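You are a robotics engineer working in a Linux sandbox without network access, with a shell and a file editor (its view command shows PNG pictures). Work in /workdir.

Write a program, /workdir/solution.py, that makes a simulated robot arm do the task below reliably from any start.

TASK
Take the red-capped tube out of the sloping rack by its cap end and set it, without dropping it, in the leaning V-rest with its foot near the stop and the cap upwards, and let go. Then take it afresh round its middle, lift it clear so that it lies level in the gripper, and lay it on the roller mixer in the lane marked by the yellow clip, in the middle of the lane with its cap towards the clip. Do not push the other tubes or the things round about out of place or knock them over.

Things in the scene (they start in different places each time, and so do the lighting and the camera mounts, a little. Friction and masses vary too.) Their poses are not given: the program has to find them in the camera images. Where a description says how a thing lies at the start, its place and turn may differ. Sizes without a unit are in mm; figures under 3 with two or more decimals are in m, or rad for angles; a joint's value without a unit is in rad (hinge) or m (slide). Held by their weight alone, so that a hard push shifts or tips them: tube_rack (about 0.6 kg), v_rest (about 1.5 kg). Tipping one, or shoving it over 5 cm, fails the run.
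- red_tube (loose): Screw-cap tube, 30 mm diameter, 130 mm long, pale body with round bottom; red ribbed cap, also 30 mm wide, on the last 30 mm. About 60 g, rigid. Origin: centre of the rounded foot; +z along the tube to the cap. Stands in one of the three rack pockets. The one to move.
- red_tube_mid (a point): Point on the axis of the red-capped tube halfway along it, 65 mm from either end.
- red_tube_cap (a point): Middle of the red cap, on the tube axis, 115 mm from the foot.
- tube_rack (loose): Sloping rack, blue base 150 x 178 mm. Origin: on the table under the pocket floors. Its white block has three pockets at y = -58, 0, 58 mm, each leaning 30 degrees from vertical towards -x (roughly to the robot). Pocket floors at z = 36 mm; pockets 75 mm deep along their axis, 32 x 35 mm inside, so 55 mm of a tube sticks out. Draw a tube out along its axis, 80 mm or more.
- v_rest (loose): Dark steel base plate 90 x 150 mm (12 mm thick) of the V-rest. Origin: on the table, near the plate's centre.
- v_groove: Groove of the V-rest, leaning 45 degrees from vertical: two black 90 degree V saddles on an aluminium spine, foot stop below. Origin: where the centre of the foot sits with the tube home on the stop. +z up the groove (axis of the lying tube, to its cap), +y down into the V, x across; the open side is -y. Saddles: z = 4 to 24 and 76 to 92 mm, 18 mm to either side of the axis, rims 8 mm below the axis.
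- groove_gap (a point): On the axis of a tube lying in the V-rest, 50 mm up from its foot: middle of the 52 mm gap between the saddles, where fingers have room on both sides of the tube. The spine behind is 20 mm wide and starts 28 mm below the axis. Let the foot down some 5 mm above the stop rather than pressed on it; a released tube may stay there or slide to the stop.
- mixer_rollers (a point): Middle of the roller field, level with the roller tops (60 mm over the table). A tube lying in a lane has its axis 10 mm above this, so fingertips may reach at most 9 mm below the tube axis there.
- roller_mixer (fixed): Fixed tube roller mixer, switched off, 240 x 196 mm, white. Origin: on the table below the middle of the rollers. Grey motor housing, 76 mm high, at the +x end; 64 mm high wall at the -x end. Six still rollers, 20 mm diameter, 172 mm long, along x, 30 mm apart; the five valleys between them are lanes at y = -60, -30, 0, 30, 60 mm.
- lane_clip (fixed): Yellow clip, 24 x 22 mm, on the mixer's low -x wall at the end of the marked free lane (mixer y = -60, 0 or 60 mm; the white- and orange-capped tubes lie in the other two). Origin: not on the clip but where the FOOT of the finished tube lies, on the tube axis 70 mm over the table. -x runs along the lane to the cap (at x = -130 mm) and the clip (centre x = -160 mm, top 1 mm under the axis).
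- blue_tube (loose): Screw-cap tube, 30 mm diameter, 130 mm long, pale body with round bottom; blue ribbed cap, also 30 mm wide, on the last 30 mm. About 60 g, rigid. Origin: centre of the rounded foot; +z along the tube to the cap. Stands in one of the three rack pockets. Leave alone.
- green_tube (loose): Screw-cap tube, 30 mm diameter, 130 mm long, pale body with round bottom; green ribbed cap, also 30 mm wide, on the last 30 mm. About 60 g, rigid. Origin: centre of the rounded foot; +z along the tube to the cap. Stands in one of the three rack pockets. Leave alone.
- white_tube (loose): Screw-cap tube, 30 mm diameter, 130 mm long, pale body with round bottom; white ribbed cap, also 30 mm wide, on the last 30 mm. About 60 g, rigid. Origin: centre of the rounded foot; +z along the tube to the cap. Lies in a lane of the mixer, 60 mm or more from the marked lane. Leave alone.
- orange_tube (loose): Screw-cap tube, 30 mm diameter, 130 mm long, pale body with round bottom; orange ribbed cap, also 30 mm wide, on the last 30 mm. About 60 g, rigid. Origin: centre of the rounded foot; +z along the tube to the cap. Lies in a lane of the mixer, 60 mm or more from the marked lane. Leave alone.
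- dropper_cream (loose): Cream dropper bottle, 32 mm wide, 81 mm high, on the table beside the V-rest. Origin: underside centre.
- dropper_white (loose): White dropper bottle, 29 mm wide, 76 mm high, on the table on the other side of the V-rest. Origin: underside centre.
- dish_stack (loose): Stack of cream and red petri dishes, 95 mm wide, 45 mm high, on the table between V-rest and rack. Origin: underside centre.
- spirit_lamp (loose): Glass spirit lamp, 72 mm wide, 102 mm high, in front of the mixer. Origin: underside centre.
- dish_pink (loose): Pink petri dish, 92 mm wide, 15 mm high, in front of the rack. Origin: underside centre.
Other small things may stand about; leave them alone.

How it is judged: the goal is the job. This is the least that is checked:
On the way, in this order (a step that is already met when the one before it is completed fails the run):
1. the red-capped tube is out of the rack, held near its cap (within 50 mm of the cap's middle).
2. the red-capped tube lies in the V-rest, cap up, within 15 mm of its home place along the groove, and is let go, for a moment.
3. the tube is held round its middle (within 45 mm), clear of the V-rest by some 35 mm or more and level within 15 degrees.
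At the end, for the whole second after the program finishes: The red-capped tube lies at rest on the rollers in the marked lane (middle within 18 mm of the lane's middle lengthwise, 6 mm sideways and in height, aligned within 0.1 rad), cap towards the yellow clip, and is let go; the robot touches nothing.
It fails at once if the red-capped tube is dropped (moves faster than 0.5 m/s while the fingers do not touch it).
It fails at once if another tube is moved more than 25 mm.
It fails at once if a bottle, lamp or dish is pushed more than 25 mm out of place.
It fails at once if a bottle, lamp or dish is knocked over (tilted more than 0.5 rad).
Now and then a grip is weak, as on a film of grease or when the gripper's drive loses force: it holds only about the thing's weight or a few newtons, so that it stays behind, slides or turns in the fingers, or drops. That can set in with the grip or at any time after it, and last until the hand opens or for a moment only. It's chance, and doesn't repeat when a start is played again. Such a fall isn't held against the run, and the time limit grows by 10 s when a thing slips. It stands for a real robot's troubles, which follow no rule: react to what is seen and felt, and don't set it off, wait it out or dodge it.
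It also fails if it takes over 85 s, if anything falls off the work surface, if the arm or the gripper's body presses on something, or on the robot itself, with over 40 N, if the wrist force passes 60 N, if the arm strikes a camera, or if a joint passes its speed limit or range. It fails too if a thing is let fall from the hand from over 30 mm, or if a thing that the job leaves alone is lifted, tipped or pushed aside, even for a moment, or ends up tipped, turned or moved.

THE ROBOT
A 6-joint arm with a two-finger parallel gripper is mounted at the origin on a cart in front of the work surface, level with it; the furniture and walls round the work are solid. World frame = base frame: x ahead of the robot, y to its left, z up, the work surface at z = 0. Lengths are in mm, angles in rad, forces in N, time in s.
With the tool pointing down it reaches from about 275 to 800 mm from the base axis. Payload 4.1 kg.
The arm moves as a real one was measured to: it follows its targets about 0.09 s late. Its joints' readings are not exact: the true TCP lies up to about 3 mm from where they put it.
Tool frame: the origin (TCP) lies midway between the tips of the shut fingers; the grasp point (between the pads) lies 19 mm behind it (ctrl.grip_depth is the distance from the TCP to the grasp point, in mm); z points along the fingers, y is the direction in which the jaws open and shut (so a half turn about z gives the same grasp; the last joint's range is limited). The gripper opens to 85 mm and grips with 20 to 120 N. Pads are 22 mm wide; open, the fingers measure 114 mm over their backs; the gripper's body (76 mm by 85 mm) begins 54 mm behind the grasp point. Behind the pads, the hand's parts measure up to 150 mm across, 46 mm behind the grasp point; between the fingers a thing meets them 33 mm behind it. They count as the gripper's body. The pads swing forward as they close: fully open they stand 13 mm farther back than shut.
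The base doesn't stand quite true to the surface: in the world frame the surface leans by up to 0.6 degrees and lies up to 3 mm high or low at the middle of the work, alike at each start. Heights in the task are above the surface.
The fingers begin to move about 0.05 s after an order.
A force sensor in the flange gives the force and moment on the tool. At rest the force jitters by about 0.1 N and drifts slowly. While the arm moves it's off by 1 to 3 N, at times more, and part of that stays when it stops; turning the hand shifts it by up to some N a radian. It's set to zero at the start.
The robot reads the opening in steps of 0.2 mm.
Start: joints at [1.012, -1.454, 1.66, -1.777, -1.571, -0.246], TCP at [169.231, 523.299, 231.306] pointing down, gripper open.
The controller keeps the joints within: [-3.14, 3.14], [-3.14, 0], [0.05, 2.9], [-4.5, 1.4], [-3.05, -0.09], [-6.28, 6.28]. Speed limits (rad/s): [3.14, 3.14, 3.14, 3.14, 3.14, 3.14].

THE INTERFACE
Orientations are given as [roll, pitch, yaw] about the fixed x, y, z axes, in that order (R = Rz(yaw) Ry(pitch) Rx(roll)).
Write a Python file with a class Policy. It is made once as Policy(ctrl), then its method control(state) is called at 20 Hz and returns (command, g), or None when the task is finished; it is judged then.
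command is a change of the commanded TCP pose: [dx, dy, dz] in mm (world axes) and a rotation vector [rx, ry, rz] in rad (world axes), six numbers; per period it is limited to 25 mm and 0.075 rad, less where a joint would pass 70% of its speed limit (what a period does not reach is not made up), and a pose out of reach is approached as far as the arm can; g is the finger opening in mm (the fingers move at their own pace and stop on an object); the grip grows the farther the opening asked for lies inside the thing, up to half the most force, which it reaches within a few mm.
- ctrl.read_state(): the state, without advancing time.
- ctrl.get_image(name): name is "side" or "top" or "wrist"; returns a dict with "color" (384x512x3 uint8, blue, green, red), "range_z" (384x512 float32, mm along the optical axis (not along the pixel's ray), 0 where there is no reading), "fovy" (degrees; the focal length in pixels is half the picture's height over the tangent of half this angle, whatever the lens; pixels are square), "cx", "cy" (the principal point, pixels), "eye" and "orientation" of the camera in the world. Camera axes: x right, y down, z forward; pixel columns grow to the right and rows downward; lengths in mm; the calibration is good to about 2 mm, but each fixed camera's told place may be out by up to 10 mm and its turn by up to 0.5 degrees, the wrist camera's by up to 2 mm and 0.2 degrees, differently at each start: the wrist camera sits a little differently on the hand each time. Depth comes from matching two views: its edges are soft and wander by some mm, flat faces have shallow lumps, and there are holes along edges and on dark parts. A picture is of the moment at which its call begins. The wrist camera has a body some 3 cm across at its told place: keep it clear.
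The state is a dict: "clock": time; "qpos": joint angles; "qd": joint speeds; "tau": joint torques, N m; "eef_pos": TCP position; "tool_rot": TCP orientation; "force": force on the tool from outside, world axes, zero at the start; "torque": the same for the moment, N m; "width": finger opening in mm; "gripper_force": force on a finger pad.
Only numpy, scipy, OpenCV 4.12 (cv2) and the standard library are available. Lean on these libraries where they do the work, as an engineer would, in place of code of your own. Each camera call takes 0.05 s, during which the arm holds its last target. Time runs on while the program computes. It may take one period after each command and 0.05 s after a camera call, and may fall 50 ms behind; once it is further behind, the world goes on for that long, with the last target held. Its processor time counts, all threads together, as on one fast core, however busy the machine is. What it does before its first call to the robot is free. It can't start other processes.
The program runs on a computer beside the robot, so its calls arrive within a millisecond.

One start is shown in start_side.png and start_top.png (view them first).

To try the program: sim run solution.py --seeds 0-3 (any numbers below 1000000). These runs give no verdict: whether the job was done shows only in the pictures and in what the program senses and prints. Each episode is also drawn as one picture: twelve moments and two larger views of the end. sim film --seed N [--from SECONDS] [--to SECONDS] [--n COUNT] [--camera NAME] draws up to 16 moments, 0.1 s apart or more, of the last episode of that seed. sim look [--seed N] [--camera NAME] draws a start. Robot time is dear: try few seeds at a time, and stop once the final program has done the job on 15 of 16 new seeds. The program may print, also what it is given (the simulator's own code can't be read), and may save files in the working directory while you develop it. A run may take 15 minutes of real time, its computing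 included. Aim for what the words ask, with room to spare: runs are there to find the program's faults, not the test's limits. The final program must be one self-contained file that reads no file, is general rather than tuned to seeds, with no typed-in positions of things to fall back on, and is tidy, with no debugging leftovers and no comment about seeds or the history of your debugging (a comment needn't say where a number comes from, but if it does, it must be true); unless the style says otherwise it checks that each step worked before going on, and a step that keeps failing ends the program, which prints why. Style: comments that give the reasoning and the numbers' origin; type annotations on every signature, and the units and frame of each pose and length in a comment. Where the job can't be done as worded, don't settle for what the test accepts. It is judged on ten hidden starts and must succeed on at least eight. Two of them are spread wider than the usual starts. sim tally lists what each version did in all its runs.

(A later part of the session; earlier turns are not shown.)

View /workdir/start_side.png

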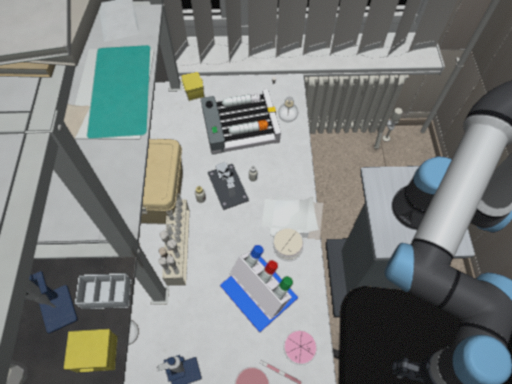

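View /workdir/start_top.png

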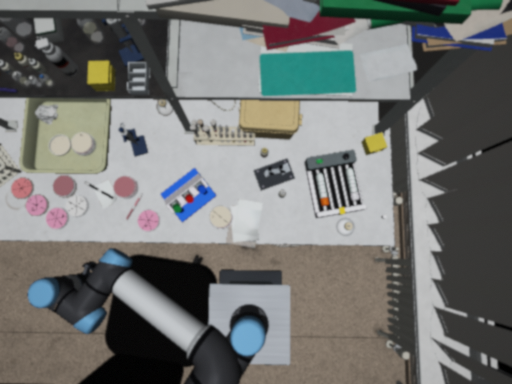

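```bash
cd /workdir; cat > solution.py <<'E'
"""Move the red-capped tube: sloping rack -> V-rest -> marked lane of the roller mixer.

The overhead camera finds the three stations roughly and the wrist camera measures them.
The tube is measured afresh before every grasp, in the hand, and after every release, so
a tube that has stayed behind, turned or fallen is simply dealt with where it is.

Lengths are in mm, angles in rad, forces in N, time in s. Points, directions and poses are
in the world frame unless a comment names another. Dimensions come from the task sheet
unless marked "measured" (from wrist camera pictures).
"""
from __future__ import annotations

from functools import cached_property
from typing import Any, Callable, Generator, NamedTuple

import cv2
import numpy as np
from scipy.ndimage import map_coordinates
from scipy.optimize import least_squares
from scipy.spatial.transform import Rotation

Array = np.ndarray
Command = tuple[Array, float]           # change of TCP pose (mm, rad; world), opening (mm)
Steps = Generator[Command, None, Any]   # a piece of behaviour: one command per period

PERIOD = 0.05
UP = np.array([0.0, 0.0, 1.0])
ATTEMPTS = 4                # tries at each half of the job before giving up

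# Tube; places on it are distances from the foot along its axis.
RADIUS, LENGTH, CAP_START, CAP_MID, TUBE_MID = 15.0, 130.0, 100.0, 115.0, 65.0

# Rack frame: origin on the table under the centre of the blue base.
POCKET_AXIS = np.array([-0.5, 0.0, np.sqrt(0.75)])              # 30 degrees from vertical
POCKET_FLOORS = np.array([[17.5, y, 36.0] for y in (-58, 0, 58)])   # x measured
POCKET_DEPTH = 75.0
RACK_TOP = 157.0            # highest point of a racked tube: 36 + 130 cos 30 + 15 sin 30

# V-rest frame: origin on the table under the centre of the plate, +x towards the high end.
GROOVE_HOME = np.array([-50.0, 0.0, 55.0])                      # foot on the stop; measured
GROOVE_AXIS = np.array([1.0, 0.0, 1.0]) / np.sqrt(2)
GROOVE_INTO = np.array([1.0, 0.0, -1.0]) / np.sqrt(2)           # down into the V
STOP_GAP = 4.0              # the foot is let down this far above the stop

# Mixer frame: as on the task sheet.
LANES = (-60.0, 0.0, 60.0)  # y of the lanes that can be marked
LANE_HEIGHT = 70.0          # z of the axis of a tube in a lane
CLIP_X, CLIP_TOP = -95.0, 69.0

# Hand, in the tool frame.
OPEN = 85.0
SQUEEZE = 20.0              # opening asked for to grip: far enough inside for full force
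EMPTY = 26.0                # fingers closer than this do not hold the 30 mm tube
CAP_GRIP = 114.0            # place on the tube of the grip by the cap
CAP_SLANT = np.radians(20)  # hand off the tube's axis: at the V-rest it then clears the rack
MID_GRIP = 61.0             # near the middle, with the 22 mm pads short of the saddle at 76
MID_REACH = 7.0             # fingertips past the tube's axis; the rollers allow 9
TRAVEL_HEIGHT = 230.0       # z of the TCP for moves of the empty hand, above everything near


class Failure(Exception):
    """The job cannot go on."""


class Retry(Exception):
    """This attempt went wrong; the tube has to be found and taken again."""


# ---------------------------------------------------------------------------- geometry

def unit(v: Array) -> Array:
    """Vectors (last axis) scaled to length one."""
    return v / np.maximum(np.linalg.norm(v, axis=-1, keepdims=True), 1e-9)


def across(v: Array, axis: Array) -> Array:
    """The part of v at right angles to the unit vector axis."""
    return v - np.sum(v * axis, axis=-1, keepdims=True) * axis


def turn(rotvec: Array) -> Array:
    """Rotation matrix of a rotation vector (rad)."""
    return Rotation.from_rotvec(rotvec).as_matrix()


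def swing(a: Array, b: Array) -> Array:
    """Rotation vector (rad) of the least turn from direction a to direction b."""
    normal = np.cross(a, b)
    return unit(normal) * np.arctan2(np.linalg.norm(normal), a @ b)


def angle(a: Array, b: Array) -> float:
    """Angle (rad) between two directions."""
    return float(np.linalg.norm(swing(a, b)))


def hand_axes(fingers: Array, camera_side: Array) -> Array:
    """Tool orientation with z along fingers and x (where the camera sits) to camera_side."""
    x = unit(across(camera_side, fingers))
    return np.column_stack([x, np.cross(fingers, x), fingers])


class Pose(NamedTuple):
    """A frame in the world: origin (mm) and rotation matrix."""
    p: Array
    R: Array

    def world(self, local: Array) -> Array:
        """Points of this frame in the world (mm)."""
        return np.asarray(local) @ self.R.T + self.p

    def local(self, world: Array) -> Array:
        """World points in this frame (mm)."""
        return (world - self.p) @ self.R

    def shifted(self, offset: Array) -> Pose:
        """Moved by offset (mm, world)."""
        return Pose(self.p + offset, self.R)

    def turned(self, rotvec: Array, pivot: Array) -> Pose:
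        """Turned by rotvec (rad, world) about the point pivot (mm, world)."""
        R = turn(rotvec)
        return Pose(pivot + R @ (self.p - pivot), R @ self.R)


class Tube(NamedTuple):
    """A tube's foot (mm) and its unit axis towards the cap, in the world or tool frame."""
    foot: Array
    axis: Array

    def at(self, s: float) -> Array:
        """The point on the axis s mm from the foot."""
        return self.foot + s * self.axis

    def to_world(self, frame: Pose) -> Tube:
        """This tube, given in frame, in the world."""
        return Tube(frame.world(self.foot), frame.R @ self.axis)

    def to_local(self, frame: Pose) -> Tube:
        """This tube, given in the world, in frame."""
        return Tube(frame.local(self.foot), self.axis @ frame.R)

    def gap(self, points: Array, cap: bool) -> Array:
        """Signed distance (mm) of points from the surface of the cap or of the body."""
        rel = points - self.foot
        s = rel @ self.axis
        r = np.linalg.norm(across(rel, self.axis), axis=-1)
        if not cap:     # round at the foot; pale points on the cap's stretch do not fit
            side = np.hypot(r, np.minimum(s - RADIUS, 0)) - RADIUS
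            return np.where(s > CAP_START, np.hypot(side, s - CAP_START), side)
        side, end = r - RADIUS, np.abs(s - CAP_MID) - (LENGTH - CAP_MID)
        outside = np.hypot(np.maximum(side, 0), np.maximum(end, 0))
        return outside + np.minimum(np.maximum(side, s - LENGTH), 0)

    def matches(self, other: Tube, sideways: float, lengthwise: float, tilt: float) -> bool:
        """Whether the middle (mm) and the axis (rad) lie within these limits of other's."""
        off = self.at(TUBE_MID) - other.at(TUBE_MID)
        return bool(np.linalg.norm(across(off, other.axis)) < sideways
                    and abs(off @ other.axis) < lengthwise
                    and angle(self.axis, other.axis) < tilt)


# -------------------------------------------------------------------------- perception

class View:
    """One colour and depth picture, with the camera's pose in the world."""

    def __init__(self, image: dict[str, Any]) -> None:
        self.color = image["color"]
        self.depth = image["range_z"].astype(float)     # mm along the optical axis
        self.focal = self.depth.shape[0] / 2 / np.tan(np.radians(image["fovy"]) / 2)
        self.centre = np.array([image["cx"], image["cy"]])
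        self.camera = Pose(np.array(image["eye"], float),
                           Rotation.from_euler("xyz", image["orientation"]).as_matrix())
        self.valid = self.depth > 0

    def project(self, points: Array) -> Array:
        """Pixel (column, row) of world points (mm)."""
        local = self.camera.local(points)
        return local[..., :2] / np.maximum(local[..., 2:], 1.0) * self.focal + self.centre

    def rays(self, pixels: Array) -> Array:
        """World directions through pixels, scaled to unit depth."""
        xy = (pixels - self.centre) / self.focal
        return np.concatenate([xy, np.ones_like(xy[..., :1])], axis=-1) @ self.camera.R.T

    @cached_property
    def points(self) -> Array:
        """World point (mm) of every pixel."""
        pixels = np.indices(self.depth.shape)[::-1].transpose(1, 2, 0)
        return self.camera.p + self.rays(pixels) * self.depth[..., None]

    @cached_property
    def hsv(self) -> Array:
        """Hue (0-180), saturation and value (0-255) planes."""
        return cv2.cvtColor(self.color, cv2.COLOR_BGR2HSV).astype(int).transpose(2, 0, 1)

    @cached_property
    def grey(self) -> Array:
        """Brightness, 0-255."""
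        return self.color.mean(axis=2)

    @cached_property
    def table(self) -> Array:
        """(a, b, c) of the table's plane z = a x + b y + c (mm) as this camera sees it."""
        pts = self.points[::4, ::4][self.valid[::4, ::4]]
        pts = pts[np.abs(pts[:, 2]) < 30]   # the worst camera error is about 20 mm
        if len(pts) < 300:
            raise Failure("the table is not in view")
        rows = np.column_stack([pts[:, :2], np.ones(len(pts))])
        plane = np.array([0.0, 0.0, np.median(pts[:, 2])])
        for _ in range(6):                  # refit to the better-fitting points
            error = np.abs(pts[:, 2] - rows @ plane)
            keep = error < 2 * np.median(error)
            plane = np.linalg.lstsq(rows[keep], pts[keep, 2], rcond=None)[0]
        return plane

    @cached_property
    def height(self) -> Array:
        """Height (mm) of every pixel over the table."""
        return self.points[..., 2] - self.points[..., :2] @ self.table[:2] - self.table[2]

    def standing(self, place: Array) -> Pose:
        """Frame of a thing standing on the table at place = (x mm, y mm, yaw rad)."""
        normal = unit(np.array([-self.table[0], -self.table[1], 1.0]))
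        return Pose(np.array([place[0], place[1], self.table @ [place[0], place[1], 1.0]]),
                    turn(swing(UP, normal)) @ turn(UP * place[2]))

    @cached_property
    def red(self) -> Array:
        """Mask of cap red (measured hue 0 +- 2; the orange cap's is 10 to 12)."""
        hue, sat, value = self.hsv
        return ((hue <= 5) | (hue >= 174)) & (sat > 125) & (value > 25)

    @cached_property
    def layers(self) -> dict[str, Array]:
        """Masks, by colour and height over the table, of what tells the stations apart."""
        hue, sat, _ = self.hsv
        h = self.height
        dark = self.grey < 0.6 * np.median(self.grey[self.valid & (np.abs(h) < 6)])
        blue = (np.abs(hue - 111) < 12) & (sat > 130)
        low, middling = (h > -10) & (h < 35), (h > 40) & (h < 95)
        masks = {"blue": blue & low, "plate": dark & ~blue & low,
                 "raised": (h > 35) & (h < 170), "tall": (h > 75) & (h < 170),
                 "deck": middling, "dark deck": dark & middling,
                 "yellow": (np.abs(hue - 27) < 9) & (sat > 110) & middling}
        return {name: mask & self.valid for name, mask in masks.items()}


# A station's plan: (layer, x from, x to, y from, y to, weight) in its own frame, measured.
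# Each box scores its weight times the share of it that the layer covers.
Plan = list[tuple[str, float, float, float, float, float]]
RACK_PLAN: Plan = [("blue", 45, 75, -89, 89, 0.35), ("blue", -75, -45, -89, 89, 0.2),
                   ("tall", -35, 15, -80, 80, 0.45), ("blue", 78, 100, -89, 89, -0.3),
                   ("blue", -75, 75, 92, 112, -0.3), ("blue", -75, 75, -112, -92, -0.3)]
REST_PLAN: Plan = [("plate", -75, 75, 22, 45, 0.35), ("plate", -75, 75, -45, -22, 0.35),
                   ("plate", 50, 75, -45, 45, 0.1), ("plate", -75, -60, -45, 45, 0.1),
                   ("tall", 12, 38, -12, 12, 0.15), ("raised", -55, 38, -10, 10, 0.15),
                   ("plate", -75, 75, 48, 68, -0.3), ("plate", -75, 75, -68, -48, -0.3),
                   ("plate", 78, 98, -45, 45, -0.2), ("plate", -98, -78, -45, 45, -0.2)]
MIXER_PLAN: Plan = [("deck", -106, 134, -95, 95, 0.6), ("dark deck", 88, 134, -95, 95, 0.2),
                    ("dark deck", -84, 84, -85, 85, 0.2), ("yellow", -107, -83, -72, 72, 1.0),
                    ("dark deck", -106, -88, -95, 95, -0.2), ("deck", 138, 158, -95, 95, -0.2),
                    ("deck", -106, 134, 101, 121, -0.3), ("deck", -106, 134, -121, -101, -0.3),
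                    ("deck", -130, -110, -95, 95, -0.2)]


def match_plan(view: View, plan: Plan, name: str, near: Array | None = None) -> Array:
    """Where a station stands, (x mm, y mm, yaw rad): anywhere in reach, or close to near."""
    half = 185.0    # half the side of a square that holds any plan at any yaw
    if near is None:
        cell, yaws = 6.0, np.radians(np.arange(-180, 180, 6))
        low, high = np.array([275.0, -700.0]), np.array([800.0, 700.0])     # the arm's reach
    else:           # the overhead camera is out by up to some 25 mm
        cell, yaws = 2.5, near[2] + np.radians(np.arange(-12, 12.1, 2))
        low, high = near[:2] - 45, near[:2] + 45
    n = int(half / cell)
    bins = [np.arange(lo - (n + 0.5) * cell, hi + n * cell, cell) for lo, hi in zip(low, high)]
    names = sorted({box[0] for box in plan})

    def density(mask: Array) -> Array:
        counts = np.histogram2d(*view.points[mask][:, :2].T, bins=bins)[0]
        return cv2.GaussianBlur(counts.astype(np.float32), (3, 3), 0.6)

    seen = density(view.valid) + 1e-3
    ground = np.dstack([density(view.layers[layer]) / seen for layer in names])
    pattern = np.zeros((2 * n + 1, 2 * n + 1, len(names)), np.float32)  # rows x, columns y
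    grid = np.arange(-n, n + 1) * cell
    for layer, x0, x1, y0, y1, weight in plan:
        box = np.outer((grid >= x0) & (grid <= x1), (grid >= y0) & (grid <= y1))
        pattern[box, names.index(layer)] += weight / box.sum()
    best, place = 0.0, np.zeros(3)
    for yaw in yaws:
        spin = cv2.getRotationMatrix2D((n, n), np.degrees(yaw), 1.0)
        scores = cv2.matchTemplate(ground, cv2.warpAffine(pattern, spin, pattern.shape[:2]),
                                   cv2.TM_CCORR)
        _, score, _, (col, row) = cv2.minMaxLoc(scores)
        if score > best:
            best, place = score, np.array([low[0] + row * cell, low[1] + col * cell, yaw])
    if best < 0.4:  # a clear view scores 0.7 to 1
        raise Failure(f"the {name} was not found")
    return place


def fit_edges(view: View, picture: Array, edges: Array, place: Callable[[Array, Array], Array],
              start: Array, slack: Array) -> tuple[Array, float]:
    """Fit straight model edges to the steps in a one-channel picture.

    edges holds pairs of end points (mm, model frame), ordered so that the brighter side is
    on the right as seen in the picture; place(parameters, points) puts model points in the
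    world. The parameters are held loosely, by slack, to start. Returns them and the share
    of the edge that was found within a pixel.
    """
    along = np.linspace(0.1, 0.9, 16)[None, :, None]
    model = (edges[:, :1] * (1 - along) + edges[:, 1:] * along).reshape(-1, 3)
    ahead = model + np.repeat(unit(edges[:, 1] - edges[:, 0]), along.size, axis=0)
    x = start
    for reach in (8.0, 4.0, 2.5):           # pixels searched to either side
        pixels = view.project(place(x, model))
        normals = unit(view.project(place(x, ahead)) - pixels)[:, ::-1] * [-1, 1]
        offsets = np.arange(-reach, reach + 0.1, 0.25)
        lines = pixels[:, None] + offsets[None, :, None] * normals[:, None]
        profile = map_coordinates(picture, [lines[..., 1], lines[..., 0]], order=1, mode="nearest")
        rise = profile[:, 6:] - profile[:, :-6]     # over 1.5 pixels, an edge's width
        found = pixels + offsets[3:-3][rise.argmax(axis=1), None] * normals
        sharp = rise.max(axis=1) > 8                # grey levels; the noise is about 2

        def misfit(x: Array) -> Array:
            off = np.sum((view.project(place(x, model)) - found) * normals, axis=1)
            return np.concatenate([off[sharp], (x - start) / slack])

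        x = least_squares(misfit, x, loss="cauchy", x_scale=slack).x
    return x, float(np.sum(np.abs(misfit(x)[:-len(x)]) < 1.0) / len(model))


def camera_error(view: View, hand: Pose, opening: float) -> Array | None:
    """How far the wrist camera sits from its told place (mm, tool frame), if it shows.

    The outline of the fully open pads is a calibration target fixed to the hand.
    """
    y, tip = opening / 2 + 0.3, -13.0   # blur makes a dark pad look 0.3 mm thinner (measured)
    right = np.array([[(9.4, y + 6, tip), (9.4, y + 1, tip)],   # rounded top edge (measured)
                      [(7, y, tip), (-9, y, tip)],
                      [(-11, y, tip - 2), (-11, y, tip - 15)],
                      [(11, y + 6, tip - 16), (11, y + 6, tip - 5)]])
    edges = np.concatenate([right, right[:, ::-1] * [1, -1, 1]])
    error, share = fit_edges(view, view.grey, edges, lambda x, pts: hand.world(pts - x),
                             np.zeros(3), np.full(3, 2.0))
    return error if share > 0.6 else None


def fit_station(view: View, picture: Array, edges: Array, place: Array, name: str) -> Pose:
    """A station's frame from its edges (mm, own frame), starting at place (x, y, yaw)."""
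    place, share = fit_edges(view, picture, edges, lambda x, pts: view.standing(x).world(pts),
                             place, np.array([10.0, 10.0, 0.1]))
    if share < 0.3:
        raise Failure(f"the {name} does not match its picture")
    return view.standing(place)


def outline(x: float, y: float, z: float) -> Array:
    """Edges of a level rectangle (half sides x, y, height z; mm), darker inside."""
    corners = np.array([(-x, -y, z), (x, -y, z), (x, y, z), (-x, y, z)])
    return np.stack([corners, np.roll(corners, -1, axis=0)], axis=1)


def measure_rack(view: View, rough: Array) -> Pose:
    """The rack's frame, from the outline of its blue base."""
    unblue = view.color[..., 2].astype(float) - view.color[..., 0]
    return fit_station(view, unblue, outline(73.5, 87.5, 10.0),     # top face, measured
                       match_plan(view, RACK_PLAN, "rack", rough), "rack")


def measure_rest(view: View, rough: Array) -> Pose:
    """The V-rest's frame, from the outline of its dark plate."""
    return fit_station(view, view.grey, outline(74.2, 44.4, 12.0),  # top face, measured
                       match_plan(view, REST_PLAN, "V-rest", rough), "V-rest")


def measure_lane(view: View, rough: Array) -> Tube:
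    """Where the tube is to lie: along the black rollers, starting from the yellow clip."""
    place = match_plan(view, MIXER_PLAN, "mixer", rough)
    mixer = view.standing(place)
    local = mixer.local(view.points)
    on_wall = (np.abs(local[..., 0] - CLIP_X) < 25) & (np.abs(local[..., 1]) < 85)
    clip = cv2.morphologyEx((view.layers["yellow"] & on_wall).astype(np.uint8),
                            cv2.MORPH_CLOSE, np.ones((5, 5)))
    if clip.sum() < 100:
        raise Failure("the yellow clip was not found")
    # Colour is sharper than depth, so the clip's centre is cast onto the height of its top.
    eye = mixer.local(view.camera.p)
    ray = view.rays(np.argwhere(clip).mean(axis=0)[::-1]) @ mixer.R
    centre = eye + ray * (CLIP_TOP - eye[2]) / ray[2]
    lane = min(LANES, key=lambda y: abs(y - centre[1]))
    place[:2] = mixer.world([centre[0] - CLIP_X, centre[1] - lane, 0.0])[:2]
    edges = []      # outlines of the lane's two rollers (radius 10, axes 50 high, 30 apart)
    for y in (lane - 15, lane + 15):
        flank = 9.5 * unit(np.array([0.0, eye[2] - 50, y - eye[1]]))    # 10 less the blur
        ends = np.array([(-75.0, y, 50.0), (75.0, y, 50.0)])
        edges += [ends - flank, ends[::-1] + flank]
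    mixer = fit_station(view, view.grey, np.array(edges), place, "mixer")
    return Tube(np.array([TUBE_MID, lane, LANE_HEIGHT]), np.array([-1.0, 0, 0])).to_world(mixer)


def tube_support(view: View, caps: Array, axes: Array) -> Array:
    """How well the depth picture bears out tubes with these cap centres (mm) and axes.

    Spots on the side that faces the camera count for a tube where the depth agrees, against
    it where the camera sees past them, and not at all where something hides them.
    """
    centres = caps[:, None] + (np.arange(20.0, 126, 7) - CAP_MID)[:, None] * axes[:, None]
    front = unit(across(view.camera.p - centres, axes[:, None]))
    side = np.cross(front, axes[:, None])
    spots = np.concatenate([centres + RADIUS * (np.cos(a) * front + np.sin(a) * side)
                            for a in (-0.7, 0.0, 0.7)], axis=1)
    cols, rows = np.moveaxis(view.project(spots), -1, 0)
    seen = map_coordinates(view.depth, [rows, cols], order=0)
    beyond = np.where(seen > 0, seen - view.camera.local(spots)[..., 2], -np.inf)
    return np.mean(np.maximum(1 - np.abs(beyond) / 6, 0) - (beyond > 8), axis=1)


def refine_tube(tube: Tube, cap: Array, body: Array) -> Tube:
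    """Fit a tube to red (cap) and pale (body) world points, starting from tube."""
    for band in (7.0, 4.0, 2.5):            # mm from the surface for a pale point to count
        near = body[np.abs(tube.gap(body, False)) < band]
        near = near[::len(near) // 300 + 1]
        start, tilts = tube, np.linalg.svd(tube.axis[None])[2][1:]

        def moved(x: Array) -> Tube:
            axis = unit(start.axis + x[3:] @ tilts / 50)    # x[3:]: mm at 50 mm from the cap
            return Tube(start.at(CAP_MID) + x[:3] - CAP_MID * axis, axis)

        def misfit(x: Array) -> Array:
            trial = moved(x)
            return np.concatenate([trial.gap(cap, True), trial.gap(near, False), 0.05 * x])

        tube = moved(least_squares(misfit, np.zeros(5), loss="soft_l1", max_nfev=12).x)
    return tube


def find_tube(view: View, expected: Tube | None = None) -> Tube | None:
    """The red-capped tube in a wrist picture; expected, if given, is tried first."""
    kernel = np.ones((5, 5), np.uint8)      # depth is soft along edges: keep off them
    pale = (view.hsv[1] < 70) & (view.grey > 0.4 * np.percentile(view.grey, 80))
    pale_points = view.points[(cv2.erode(pale.astype(np.uint8), kernel) > 0) & view.valid][::3]
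    red = cv2.morphologyEx(view.red.astype(np.uint8), cv2.MORPH_CLOSE, kernel)
    count, labels, stats, _ = cv2.connectedComponentsWithStats(cv2.erode(red, kernel))
    spiral = np.arange(1200) + 0.5          # directions about 6 degrees apart
    z = 1 - 2 * spiral / len(spiral)
    turns = np.pi * (3 - np.sqrt(5)) * spiral
    axes = np.column_stack([np.sqrt(1 - z * z) * np.cos(turns),
                            np.sqrt(1 - z * z) * np.sin(turns), z])
    best, best_score = None, 0.0
    for label in 1 + np.flatnonzero(stats[1:, cv2.CC_STAT_AREA] > 60):
        cap = view.points[(labels == label) & view.valid]
        if len(cap) < 40:
            continue
        cap = cap[::len(cap) // 250 + 1]
        face = np.median(cap, axis=0)
        if not 6 < np.percentile(np.linalg.norm(cap - face, axis=1), 90) < 24:
            continue                        # not the size of a cap
        centre = face + 13 * unit(face - view.camera.p)
        body = pale_points[np.linalg.norm(pale_points - centre, axis=1) < LENGTH]
        guesses = []
        if expected is not None and np.linalg.norm(expected.at(CAP_MID) - centre) < 40:
            guesses.append(expected.axis)
        guesses.append(axes[tube_support(view, centre[None], axes).argmax()])
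        guesses.append(unit(view.camera.p - centre))    # end on, the cap hides the body
        for axis in guesses:
            tube = refine_tube(Tube(centre - CAP_MID * axis, axis), cap, body)
            on_cap = np.mean(np.abs(tube.gap(cap, True)) < 2)
            support = tube_support(view, tube.at(CAP_MID)[None], tube.axis[None])[0]
            if on_cap > 0.75 and support > -0.1 and on_cap + support > best_score:
                best, best_score = tube, on_cap + support
                if support > 0.3:           # a third of the tube is plainly there
                    break
    return best


def hand_clearance(hand: Pose, opening: float, obstacles: Array) -> float:
    """Room (mm) between world points and the hand, on its straight way in to this pose."""
    x, y, z = hand.local(obstacles).T
    parts = [(np.abs(x) - 11, np.abs(np.abs(y) - opening / 2 - 7) - 7, z),  # pads
             (np.abs(x) - 20, np.abs(y) - opening / 2 - 32, z + 40),        # knuckles
             (np.abs(x) - 38, np.abs(y) - 75, z + 65),                      # body
             (np.abs(x - 71) - 20, np.abs(y) - 20, z + 122)]                # camera
    gaps = np.min([np.max(part, axis=0) for part in parts], axis=0)
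    return float(np.sort(gaps)[5]) if len(gaps) > 5 else np.inf     # allow a few stray points


# ----------------------------------------------------------------------------- the arm

class Arm:
    """Motions, as generators of commands; keeps track of the commanded pose."""

    def __init__(self, state: dict[str, Any]) -> None:
        self.state = state
        self.target = self.pose     # commanded TCP pose
        self.opening = OPEN         # commanded opening, mm
        self.holding = False

    @property
    def pose(self) -> Pose:
        """TCP pose by the joints' readings."""
        return Pose(np.array(self.state["eef_pos"], float),
                    Rotation.from_euler("xyz", self.state["tool_rot"]).as_matrix())

    def step(self, target: Pose) -> Steps:
        """Command target for one period."""
        change = np.concatenate([target.p - self.target.p,
                                 Rotation.from_matrix(target.R @ self.target.R.T).as_rotvec()])
        self.target = target
        yield change, self.opening
        if self.holding and self.state["width"] < EMPTY:
            raise Retry("the tube slipped out of the fingers")

    def wait(self, seconds: float) -> Steps:
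        """Hold still; returns the mean force (N, world) over the last 0.15 s."""
        forces = []
        for _ in range(round(seconds / PERIOD)):
            yield from self.step(self.target)
            forces.append(self.state["force"])
        return np.mean(forces[-3:], axis=0)

    def move(self, goal: Pose, speed: float = 330.0, limit: float | None = None) -> Steps:
        """Go straight to goal at up to speed (mm/s), giving up if the force rises by limit (N).

        Lean and spin are blended separately, so the fingers keep pointing down during a
        half turn, and the spin can go whichever way the last joint has room for.
        """
        def split(R: Array) -> tuple[Array, float]:
            lean = swing(-UP, R[:, 2])
            x = turn(-lean) @ R[:, 0]
            return lean, float(np.arctan2(x[1], x[0]))

        start, baseline = self.target, np.array(self.state["force"])
        (lean0, yaw0), (lean1, yaw1) = split(start.R), split(goal.R)
        spin = (yaw1 - yaw0 + np.pi) % (2 * np.pi) - np.pi
        if abs(self.state["qpos"][5] - spin) > 5.0:     # range 6.28, less the base's turn
            spin -= np.sign(spin) * 2 * np.pi
        distance = np.linalg.norm(goal.p - start.p)
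        # The blend peaks at 1.5 times its mean rate; 1.4 rad/s is within the 0.075 rad a
        # period, and the square root holds the acceleration to 1 m/s^2.
        seconds = max(1.5 * distance / speed, np.sqrt(6 * distance / 1000),
                      1.5 * np.hypot(spin, np.linalg.norm(lean1 - lean0)) / 1.4, 0.15)
        for t in np.linspace(0, 1, int(seconds / PERIOD) + 2)[1:]:
            u = t * t * (3 - 2 * t)
            yaw = yaw0 + u * spin
            R = turn(lean0 + u * (lean1 - lean0)) @ hand_axes(
                -UP, np.array([np.cos(yaw), np.sin(yaw), 0.0]))
            yield from self.step(Pose(start.p + u * (goal.p - start.p), R))
            if limit is not None and np.linalg.norm(self.state["force"] - baseline) > limit:
                yield from self.step(self.pose)
                raise Retry("the hand met something on its way")

    def reach(self, goal: Pose, speed: float = 330.0, limit: float | None = None) -> Steps:
        """Move to goal, come to rest, and make up anything that the controller clipped."""
        for _ in range(3):
            yield from self.move(goal, speed, limit)
            yield from self.wait(0.2)       # the arm lags by 0.09 s
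            here = self.pose
            if (np.linalg.norm(here.p - goal.p) < 1.0
                    and Rotation.from_matrix(here.R @ goal.R.T).magnitude() < 0.01):
                return
            yield from self.wait(0.2)
            self.target = self.pose
        raise Failure(f"the arm cannot reach {goal.p.round()}")

    def travel(self, goal: Pose) -> Steps:
        """Take the empty hand to goal, crossing the bench at a safe height."""
        if self.target.p[2] < TRAVEL_HEIGHT - 25:
            yield from self.move(self.target.shifted(UP * (TRAVEL_HEIGHT - self.target.p[2])))
        if goal.p[2] < TRAVEL_HEIGHT - 25:
            yield from self.move(goal.shifted(UP * (TRAVEL_HEIGHT - goal.p[2])))
        yield from self.reach(goal)

    def grip(self) -> Steps:
        """Close on the tube gently, giving way sideways so that its holder is not pushed."""
        self.opening = 2 * RADIUS + 6
        baseline = yield from self.wait(0.35)
        jaws = self.target.R[:, 1]
        for self.opening in np.arange(2 * RADIUS + 5, 2 * RADIUS - 3, -0.6):
            push = (self.state["force"] - baseline) @ jaws
            give = np.clip(0.2 * push, -0.4, 0.4) if abs(push) > 0.6 else 0.0   # mm a period
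            yield from self.step(self.target.shifted(give * jaws))
        self.opening = SQUEEZE
        yield from self.wait(0.3)
        if not EMPTY < self.state["width"] < 2 * RADIUS + 4:
            raise Retry(f"the fingers closed to {self.state['width']:.0f} mm, not on the tube")
        self.holding = True

    def seat(self, direction: Array, distance: float) -> Steps:
        """Creep along direction until the tube rests in a V, at most distance (mm).

        A push along the jaws means that only one flank touches, so the hand gives way to it.
        Returns whether contact was felt.
        """
        baseline = yield from self.wait(0.15)
        jaws = self.target.R[:, 1]
        for _ in range(round(distance / 0.3)):      # 6 mm/s: the lag overshoots by under 1 mm
            force = self.state["force"] - baseline
            if -force @ direction > 2.5:            # above the sensor's error when creeping
                yield from self.step(self.target.shifted(-0.6 * direction))
                return True
            push = force @ jaws
            give = np.clip(0.2 * push, -0.4, 0.4) if abs(push) > 1.0 else 0.0
            yield from self.step(self.target.shifted(0.3 * direction + give * jaws))
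        return False

    def let_go(self, opening: float) -> Steps:
        """Ease the fingers open to opening (mm), so that the tube settles between them."""
        self.holding = False
        for self.opening in np.arange(2 * RADIUS - 2, 2 * RADIUS + 5):
            yield from self.step(self.target)
        self.opening = opening
        yield from self.wait(0.3)


# ----------------------------------------------------------------------------- the job

class Policy:
    """Runs the job as one generator, resumed once a control period."""

    def __init__(self, ctrl: Any) -> None:
        self.ctrl = ctrl
        self.arm = Arm(ctrl.read_state())
        self.camera_fix = np.zeros(3)   # true less told wrist camera place; mm, tool frame
        self.steps = self.run()

    def control(self, state: dict[str, Any]) -> Command | None:
        """The next command, or None when the job is over."""
        self.arm.state = state
        try:
            return next(self.steps, None)
        except Failure as failure:
            print(f"Stopped: {failure}")
            return None

    def run(self) -> Steps:
        """The whole job."""
        tube = yield from self.survey()
        tube = yield from self.persist(self.move_to_rest, self.in_rest, tube, "in the V-rest")
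        yield from self.persist(self.move_to_lane, self.in_lane, tube, "in the lane")
        print("Done: the tube lies in the marked lane.")

    def persist(self, action: Callable[[Tube], Steps], done: Callable[[Tube], bool],
                tube: Tube, where: str) -> Steps:
        """Repeat action until a look at the released tube satisfies done; returns the tube."""
        for _ in range(ATTEMPTS):
            try:
                expected = yield from action(tube)
            except Retry as trouble:
                print(f"{self.arm.state['clock']:.1f} s: {trouble}")
                expected = yield from self.back_off()
            tube = yield from self.locate(expected)
            if done(tube):
                return tube
            print(f"{self.arm.state['clock']:.1f} s: the tube is not {where} yet")
        raise Failure(f"the tube is not {where} after {ATTEMPTS} attempts")

    # Looking

    def snap(self) -> View:
        """A wrist picture, with the camera's place corrected."""
        view = View(self.ctrl.get_image("wrist"))
        view.camera = view.camera.shifted(self.arm.pose.R @ self.camera_fix)
        return view

    def look(self, point: Array, height: float, camera_side: Array) -> Steps:
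        """Picture from height (mm) straight above point, with the camera to camera_side."""
        # The camera is turned 16 degrees towards the fingers; leaning the hand by 10 puts
        # the point a little above the picture's centre, clear of the fingers.
        side = unit(across(camera_side, UP))
        R = hand_axes(unit(np.tan(np.radians(10)) * side - UP), side)
        yield from self.arm.travel(Pose(point + height * UP - R @ self.camera_mount, R))
        return self.snap()

    def survey(self) -> Steps:
        """Measure the mixer, the V-rest and the rack; returns the tube."""
        self.camera_mount = self.arm.pose.local(self.snap().camera.p)   # mm, tool frame
        top = View(self.ctrl.get_image("top"))
        mixer = match_plan(top, MIXER_PLAN, "mixer")
        rest = match_plan(top, REST_PLAN, "V-rest")
        rack = match_plan(top, RACK_PLAN, "rack")
        shots, errors = [], []
        # Each is seen from as near as shows it whole (camera height over the table, mm),
        # the V-rest and the rack with the hand turned as it will be to work there.
        for place, height, side in ((mixer, 400.0, (0, -1, 0)), (rest, 370.0, (-1, 0, 0)),
                                    (rack, 390.0, (0, -1, 0))):
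            view = yield from self.look(np.array([place[0], place[1], 0.0]), height,
                                        turn(UP * place[2]) @ side)
            shots.append((view, self.arm.pose))
            error = camera_error(view, self.arm.pose, self.arm.state["width"])
            if error is not None:
                errors.append(error)
        if errors:      # otherwise the told place stands; it is good to 2 mm
            self.camera_fix = np.median(errors, axis=0)
        for view, hand in shots:
            view.camera = view.camera.shifted(hand.R @ self.camera_fix)
        self.lane = measure_lane(shots[0][0], mixer)
        self.rest = measure_rest(shots[1][0], rest)
        self.rack = measure_rack(shots[2][0], rack)
        self.groove = Tube(GROOVE_HOME, GROOVE_AXIS).to_world(self.rest)
        self.pockets = [Tube(floor, POCKET_AXIS).to_world(self.rack) for floor in POCKET_FLOORS]
        self.view = shots[2][0]             # the latest picture of the tube and its neighbours
        for pocket in self.pockets:
            tube = find_tube(self.view, pocket)
            if tube is not None and self.in_rack(tube):
                return tube
        raise Failure("there is no red-capped tube in the rack")

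    def locate(self, expected: Tube) -> Steps:
        """Find the released tube: where expected, else wherever a fixed camera sees red."""
        self.arm.opening = OPEN
        side = -self.rack.R[:, 1] if self.in_rack(expected) else expected.axis
        if np.linalg.norm(across(side, UP)) < 0.5:
            side = self.arm.target.R[:, 0]
        spot = expected.at(TUBE_MID + 15)
        self.view = yield from self.look(spot, max(300.0, 390 - spot[2]), side)
        tube = find_tube(self.view, expected)
        if tube is not None and tube.matches(expected, 10.0, 15.0, 0.2):
            return tube
        spots = [] if tube is None else [tube.at(TUBE_MID)]
        for spot in (spots + self.red_spots(spot))[:5]:
            self.view = yield from self.look(spot, 390 - spot[2], self.arm.target.R[:, 0])
            tube = find_tube(self.view)
            for _ in range(8):              # a fallen tube may still be rolling
                if tube is None:
                    break
                yield from self.arm.wait(0.3)
                self.view, before = self.snap(), tube
                tube = find_tube(self.view, before)
                if tube is not None and tube.matches(before, 1.5, 3.0, 0.05):
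                    return tube
        raise Failure("the tube is nowhere to be seen at rest within reach")

    def red_spots(self, near: Array) -> list[Array]:
        """Red patches on the bench within reach (mm), nearest to near first."""
        spots: list[Array] = []
        for name in ("top", "side"):
            view = View(self.ctrl.get_image(name))
            mask = view.red & view.valid & (np.abs(view.points[..., 2] - 70) < 100)
            count, labels = cv2.connectedComponents(mask.astype(np.uint8))
            for label in range(1, count):
                patch = view.points[labels == label]
                spot = np.median(patch, axis=0)
                if (8 < len(patch) < 300 and 275 < np.hypot(*spot[:2]) < 780
                        and all(np.linalg.norm(spot - other) > 80 for other in spots)):
                    spots.append(spot)
        return sorted(spots, key=lambda spot: np.linalg.norm(spot - near))

    def look_in_hand(self) -> Tube:
        """Measure the held tube again; returns it in the world."""
        hand = self.arm.pose
        seen = find_tube(self.snap(), self.held.to_world(hand))
        if seen is not None:
            foot, axis = seen.to_local(hand)
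            flat = np.array([1.0, 0.0, 1.0])        # the pads hold it in the plane y = 0
            if abs(foot[1] + CAP_MID * axis[1]) < 8:
                self.held = Tube(foot * flat, unit(axis * flat))
        return self.held.to_world(self.arm.target)

    def in_rack(self, tube: Tube) -> bool:
        """Whether the tube stands in a pocket."""
        return any(tube.matches(pocket, 8.0, 50.0, 0.2) for pocket in self.pockets)

    def in_rest(self, tube: Tube) -> bool:
        """Whether the tube lies in the V-rest, well within the 15 mm allowed from home."""
        return tube.matches(self.groove, 5.0, 12.0, 0.1)

    def in_lane(self, tube: Tube) -> bool:
        """Whether the tube lies in the middle of the marked lane, cap towards the clip."""
        return tube.matches(self.lane, 5.0, 12.0, 0.07)

    # Handling

    def take(self, tube: Tube, place: float, R: Array, reach: float, opening: float) -> Steps:
        """Grip tube place mm from its foot, hand turned to R, fingertips reach mm past it."""
        arm, standoff = self.arm, 55.0
        arm.opening = opening
        grasp = Pose(tube.at(place) + reach * R[:, 2], R)
        yield from arm.travel(grasp.shifted(-standoff * R[:, 2]))
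        # A second look from here is free of most of the joints' error.
        seen = find_tube(self.snap(), tube)
        if seen is not None:
            if not seen.matches(tube, 8.0, 8.0, 0.2):
                raise Retry("the tube has moved")
            grasp = grasp.shifted(seen.at(place) - tube.at(place))
            tube = seen
        self.held = tube.to_local(grasp)    # tool frame
        yield from arm.move(grasp.shifted(-0.7 * standoff * R[:, 2]))
        yield from arm.reach(grasp, 70.0, limit=8.0)
        yield from arm.grip()

    def take_loose(self, tube: Tube, places: tuple[float, ...], camera_side: Array) -> Steps:
        """Grip a fallen tube square on, at one of places (mm from its foot) that has room."""
        points = self.view.points[self.view.valid][::2]
        points = points[(np.linalg.norm(points - tube.at(TUBE_MID), axis=1) < 200)
                        & (points[:, 2] < RACK_TOP + 25)]
        points = points[np.minimum(tube.gap(points, True), tube.gap(points, False)) > 6]
        down, opening, options = unit(across(-UP, tube.axis)), 42.0, []
        for rank, place in enumerate(places):
            for roll in (0.0, -0.25, 0.25, -0.5, 0.5):
                R = hand_axes(turn(tube.axis * roll) @ down, camera_side)
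                room = hand_clearance(Pose(tube.at(place) + MID_REACH * R[:, 2], R),
                                      opening, points)
                if room > 0 and R[2, 2] < -0.55:
                    options.append((min(room, 5.0) - 0.5 * rank - 2 * abs(roll), place, R))
        if not options:
            raise Failure("the tube lies where the fingers have no room round it")
        _, place, R = max(options, key=lambda option: option[0])
        yield from self.take(tube, place, R, MID_REACH, opening)

    def back_off(self) -> Steps:
        """Withdraw the hand after a failed attempt; returns where to look for the tube."""
        arm = self.arm
        expected = self.last_seen
        if arm.holding and arm.state["width"] > EMPTY:
            expected = self.held.to_world(arm.target)
        yield from arm.let_go(42.0)
        yield from arm.move(arm.target.shifted(-50 * arm.target.R[:, 2]), 150.0)
        return expected

    def draw_from_rack(self, tube: Tube) -> Steps:
        """Take the tube by its cap and draw it out along its pocket."""
        arm, axis, side = self.arm, self.pockets[0].axis, -self.rack.R[:, 1]
        # The jaws close across the row of pockets, so no finger goes between two tubes.
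        R = hand_axes(-np.cos(CAP_SLANT) * axis - np.sin(CAP_SLANT) * side, side)
        yield from self.take(tube, CAP_GRIP, R, self.ctrl.grip_depth, 52.0)
        home, gripped = arm.target, self.look_in_hand()
        # Half way out the pocket still guides the tube, so a sliding one can be put back.
        yield from arm.reach(home.shifted(45 * axis), 70.0, limit=12.0)
        slid = 45 - (self.look_in_hand().foot - gripped.foot) @ axis
        if slid > 4:
            yield from arm.reach(home.shifted((slid + 2) * axis), 70.0, limit=12.0)
            raise Retry("the tube slides in the fingers")
        yield from arm.reach(home.shifted((POCKET_DEPTH + 30) * axis), 120.0, limit=12.0)

    def move_to_rest(self, tube: Tube) -> Steps:
        """Take the tube by its cap end and leave it in the V-rest; returns where it lies."""
        arm, self.last_seen = self.arm, tube
        if self.in_rack(tube):
            yield from self.draw_from_rack(tube)
        else:
            yield from self.take_loose(tube, (108.0, 98.0, 116.0), -tube.axis)
        axis, into = self.groove.axis, self.rest.R @ GROOVE_INTO
        # Carry it high enough to pass over the rack even if it swings down to hang.
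        carry = RACK_TOP + CAP_GRIP + 10
        yield from arm.move(arm.target.shifted(UP * max(carry - 19 - arm.target.p[2], 0)))
        self.last_seen = self.groove
        laid = Tube(self.groove.at(STOP_GAP), axis)
        goal = self.hand_for(laid, into)
        yield from arm.move(goal.shifted(UP * (arm.target.p[2] - goal.p[2])))
        yield from arm.reach(goal.shifted(45 * UP), 200.0, limit=12.0)

        # The round foot goes into the lower saddle first. If the tube has sagged in the
        # fingers by more than the hand can make up, it is then tipped over into the groove.
        tube = self.look_in_hand()
        sag = swing(tube.axis, axis)
        sag *= min(1.0, 0.2 / max(np.linalg.norm(sag), 1e-9))
        if np.linalg.norm(sag) > 0.03:
            yield from arm.reach(arm.target.turned(sag, tube.at(RADIUS)))
            tube, sag = self.look_in_hand(), np.zeros(3)
        goal = arm.target.turned(sag, tube.at(RADIUS)).shifted(laid.at(RADIUS) - tube.at(RADIUS))
        yield from arm.move(goal.shifted(15 * UP - 3 * into), 100.0, limit=10.0)
        yield from arm.reach(goal.shifted(-3 * into), 50.0, limit=10.0)
        if not (yield from arm.seat(into, 7.0)):
            print("no contact was felt in the V-rest")
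        tube = self.look_in_hand()
        if angle(tube.axis, axis) > 0.06:
            yield from self.tip_over(tube, axis)
        yield from arm.let_go(52.0)
        yield from arm.move(arm.target.shifted(-45 * arm.target.R[:, 2]), 150.0)
        return laid

    def tip_over(self, tube: Tube, axis: Array) -> Steps:
        """Swing the hand round the seated foot, letting the tube turn between the pads."""
        arm, start = self.arm, self.arm.target
        lever = start.world([0, 0, -self.ctrl.grip_depth]) - tube.at(RADIUS)
        sag = swing(tube.axis, axis)
        baseline = yield from arm.wait(0.15)
        for u in np.linspace(0, 1, int(np.linalg.norm(sag) / 0.015) + 2):    # 0.3 rad/s
            yield from arm.step(start.shifted(turn(u * sag) @ lever - lever))
            if np.linalg.norm(arm.state["force"] - baseline) > 14:  # the V-rest weighs 15 N
                break

    def hand_for(self, tube: Tube, below: Array) -> Pose:
        """TCP pose that puts the held tube at tube, with the fingers' side of it to below."""
        towards = np.cross([0.0, 1.0, 0.0], self.held.axis)
        towards *= np.sign(towards[2])      # square to the tube, the way the fingers point
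        R = hand_axes(tube.axis, below) @ hand_axes(self.held.axis, towards).T
        return Pose(tube.foot - R @ self.held.foot, R)

    def move_to_lane(self, tube: Tube) -> Steps:
        """Take the tube round its middle, level it and lay it in the lane; returns the lane."""
        arm, self.last_seen = self.arm, tube
        if self.in_rest(tube):
            # The pads must stay between the saddles wherever the tube came to rest.
            place = MID_GRIP - (tube.foot - self.groove.foot) @ self.groove.axis
            R = hand_axes(self.rest.R @ GROOVE_INTO, self.groove.axis)
            yield from self.take(tube, place, R, MID_REACH, 52.0)
            yield from arm.move(arm.target.shifted(-12 * R[:, 2] + 8 * UP), 60.0, limit=12.0)
        else:
            yield from self.take_loose(tube, (65.0, 55.0, 75.0, 45.0, 85.0), tube.axis)
        # At this height a level tube is 55 mm above the V-rest's top (110 mm, measured).
        carry = 180.0
        yield from arm.move(arm.target.shifted(UP * (carry - arm.target.p[2])), 200.0)
        middle = self.held.to_world(arm.target)
        level = unit(across(middle.axis, UP))
        level_tube = Tube(middle.at(TUBE_MID) - TUBE_MID * level, level)
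        yield from arm.move(self.hand_for(level_tube, -UP))
        self.last_seen = self.lane
        goal = self.hand_for(self.lane, -UP)
        yield from arm.move(goal.shifted(UP * (carry - goal.p[2])))
        yield from arm.reach(goal.shifted(35 * UP), 200.0, limit=12.0)
        self.look_in_hand()
        goal = self.hand_for(self.lane, -UP)
        yield from arm.move(goal.shifted(25 * UP), 100.0)
        yield from arm.reach(goal.shifted(3 * UP), 60.0, limit=10.0)
        if not (yield from arm.seat(-UP, 7.0)):
            print("no contact was felt on the rollers")
        yield from arm.let_go(42.0)
        yield from arm.move(arm.target.shifted(50 * UP), 150.0)
        return self.lane
E
cat > t1.py <<'E'
import pickle,glob,time,numpy as np,cv2
import solution as S
from solution import *
np.set_printoptions(precision=2,suppress=True,linewidth=160)
_m=cv2.minMaxLoc; sc=[]
def mm(x): r=_m(x); sc.append(r[1]); return r
cv2.minMaxLoc=mm
def mp(*a):
    sc.clear(); t=time.process_time(); p=match_plan(*a); return p,'%s %.0f s=%.2f t=%.2f'%(p[:2],np.degrees(p[2]),max(sc),time.process_time()-t)
_f=S.fit_edges
def fe(*a): r=_f(*a); print('   edges',r[0],round(r[1],2)); return r
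S.fit_edges=fe
for f in sorted(glob.glob('d/p_*')):
    v=View(pickle.load(open(f,'rb'))['top']); print([mp(v,p,'x')[1] for p in (RACK_PLAN,REST_PLAN,MIXER_PLAN)])
for f in sorted(glob.glob('d/q_*')):
    d=pickle.load(open(f,'rb')); v=View(d['top']); r,vv,m=[mp(v,p,'x')[0] for p in (RACK_PLAN,REST_PLAN,MIXER_PLAN)]
    for k in ['r0','r1','v0','v2','v3','m0','m1']:
        v=View(d[k]); a=Arm(d[k]['st']); print(k); t=time.process_time(); e=camera_error(v,a.pose,85.34)
        if e is not None: v.camera=v.camera.shifted(a.pose.R@e)
        if k[0]=='r':
            print('  ',mp(v,RACK_PLAN,'',r)[1]); P=measure_rack(v,r); t=time.process_time(); tb=find_tube(v); print('   tube',tb and tb.to_local(P),tb and P.local(tb.at(115)))
        if k[0]=='v': print('  ',mp(v,REST_PLAN,'',vv)[1]); measure_rest(v,vv); print(find_tube(v))
        if k[0]=='m': print('  ',mp(v,MIXER_PLAN,'',m)[1]); print('  ',measure_lane(v,m),find_tube(v))
        print('   t',round(time.process_time()-t,2))
E
OMP_NUM_THREADS=1 OPENBLAS_NUM_THREADS=1 python3 t1.py
```

```text
['[563. 218.] -36 s=0.84 t=0.16', '[545. -58.] 102 s=0.85 t=0.22', '[ 551. -346.] 0 s=0.87 t=0.22']
['[605. 284.] -30 s=0.81 t=0.16', '[491. -28.] 84 s=0.85 t=0.23', '[ 539. -250.] 6 s=0.75 t=0.21']
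['[545. 296.] -6 s=0.85 t=0.15', '[497.  74.] 102 s=0.82 t=0.23', '[ 575. -292.] -6 s=0.76 t=0.23']
['[551. 248.] 12 s=0.83 t=0.16', '[491.  44.] 90 s=0.90 t=0.22', '[ 521. -202.] -6 s=0.87 t=0.21']
['[587. 260.] -6 s=0.87 t=0.16', '[461.  80.] 78 s=0.90 t=0.21', '[ 539. -148.] 6 s=0.87 t=0.21']
['[611. 320.] -6 s=0.86 t=0.15', '[509. 128.] 102 s=0.81 t=0.22', '[ 551. -322.] 12 s=0.86 t=0.22']
r0
   edges [ 0.98  1.87 -0.63] 0.92
   [561.  240.5] 10 s=0.81 t=0.05
   edges [563.76 238.26   0.18] 0.67
   tube Tube(foot=array([24.25,  5.41, 40.84]), axis=array([-0.58, -0.05,  0.81])) [-42.36   0.23 134.45]
   t 0.03
r1
   edges [ 0.98  1.86 -0.61] 0.96
   [566.  240.5] 10 s=0.52 t=0.05
   edges [561.52 238.03   0.18] 0.73
   tube Tube(foot=array([18.16, -1.29, 36.16]), axis=array([-0.53,  0.02,  0.85])) [-42.9    0.45 133.59]
   t 0.04
v0
   edges [ 1.01  1.87 -0.64] 0.91
   [503.5  34. ] 90 s=0.95 t=0.06
   edges [503.2   32.     1.56] 1.0
None
   t 0.14
v2
   edges [ 0.99  1.87 -0.6 ] 0.93
   [501.   31.5] 90 s=0.79 t=0.06
   edges [504.4   33.28   1.56] 0.97
None
   t 0.14
v3
   edges [ 1.    1.89 -0.51] 0.91
   [503.5  31.5] 90 s=0.98 t=0.06
   edges [503.23  32.9    1.56] 1.0
None
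   t 0.14
m0
   edges [ 0.97  1.87 -0.6 ] 0.93
   [ 531.  -214.5] -6 s=0.81 t=0.06
   edges [ 530.73 -213.12   -0.12] 1.0
   Tube(foot=array([ 587.42, -281.09,   72.3 ]), axis=array([-0.99,  0.12, -0.  ])) None
   t 0.14
m1
   edges [ 0.96  1.85 -0.54] 0.87
   [ 531. -217.] -8 s=0.76 t=0.06
   edges [ 531.47 -213.84   -0.12] 1.0
   Tube(foot=array([ 588.03, -281.76,   72.41]), axis=array([-0.99,  0.12, -0.01])) None
   t 0.14
r0
   edges [ 1.28 -0.2  -0.1 ] 0.95
   [602.5 286.5] -30 s=0.79 t=0.05
   edges [604.98 285.01  -0.54] 0.69
   tube Tube(foot=array([ 24.89, -53.03,  41.62]), axis=array([-0.59, -0.04,  0.81])) [-43.01 -57.14 134.34]
   t 0.03
r1
   edges [ 1.26 -0.17 -0.06] 0.95
   [605.  286.5] -32 s=0.85 t=0.06
   edges [602.91 284.6   -0.54] 0.83
   tube Tube(foot=array([ 25.64, -53.47,  41.27]), axis=array([-0.58, -0.02,  0.81])) [-41.16 -55.61 134.85]
   t 0.05
v0
   edges [ 1.27 -0.15 -0.15] 0.95
   [491. -28.] 86 s=0.93 t=0.07
   edges [489.52 -28.72   1.49] 0.95
None
   t 0.15
v2
   edges [ 1.24 -0.16 -0.04] 0.95
   [486. -28.] 86 s=0.80 t=0.07
   edges [490.2  -27.16   1.49] 0.83
None
   t 0.15
v3
   edges [ 1.22 -0.16 -0.16] 0.91
   [488.5 -28. ] 86 s=0.95 t=0.07
   edges [488.5  -27.83   1.49] 0.95
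None
   t 0.15
m0
   edges [ 1.24 -0.17 -0.11] 0.95
   [ 534. -255.] 4 s=0.67 t=0.07
   edges [ 535.93 -248.83    0.11] 1.0
   Tube(foot=array([ 606.87, -301.67,   72.15]), axis=array([-0.99, -0.11, -0.  ])) None
   t 0.16
m1
   edges [ 1.45 -0.09 -0.36] 0.73
   [ 531.5 -250. ] 8 s=0.61 t=0.07
   edges [ 530.44 -250.48    0.11] 1.0
   Tube(foot=array([ 601.09, -303.17,   72.51]), axis=array([-0.99, -0.11, -0.01])) None
   t 0.16
```

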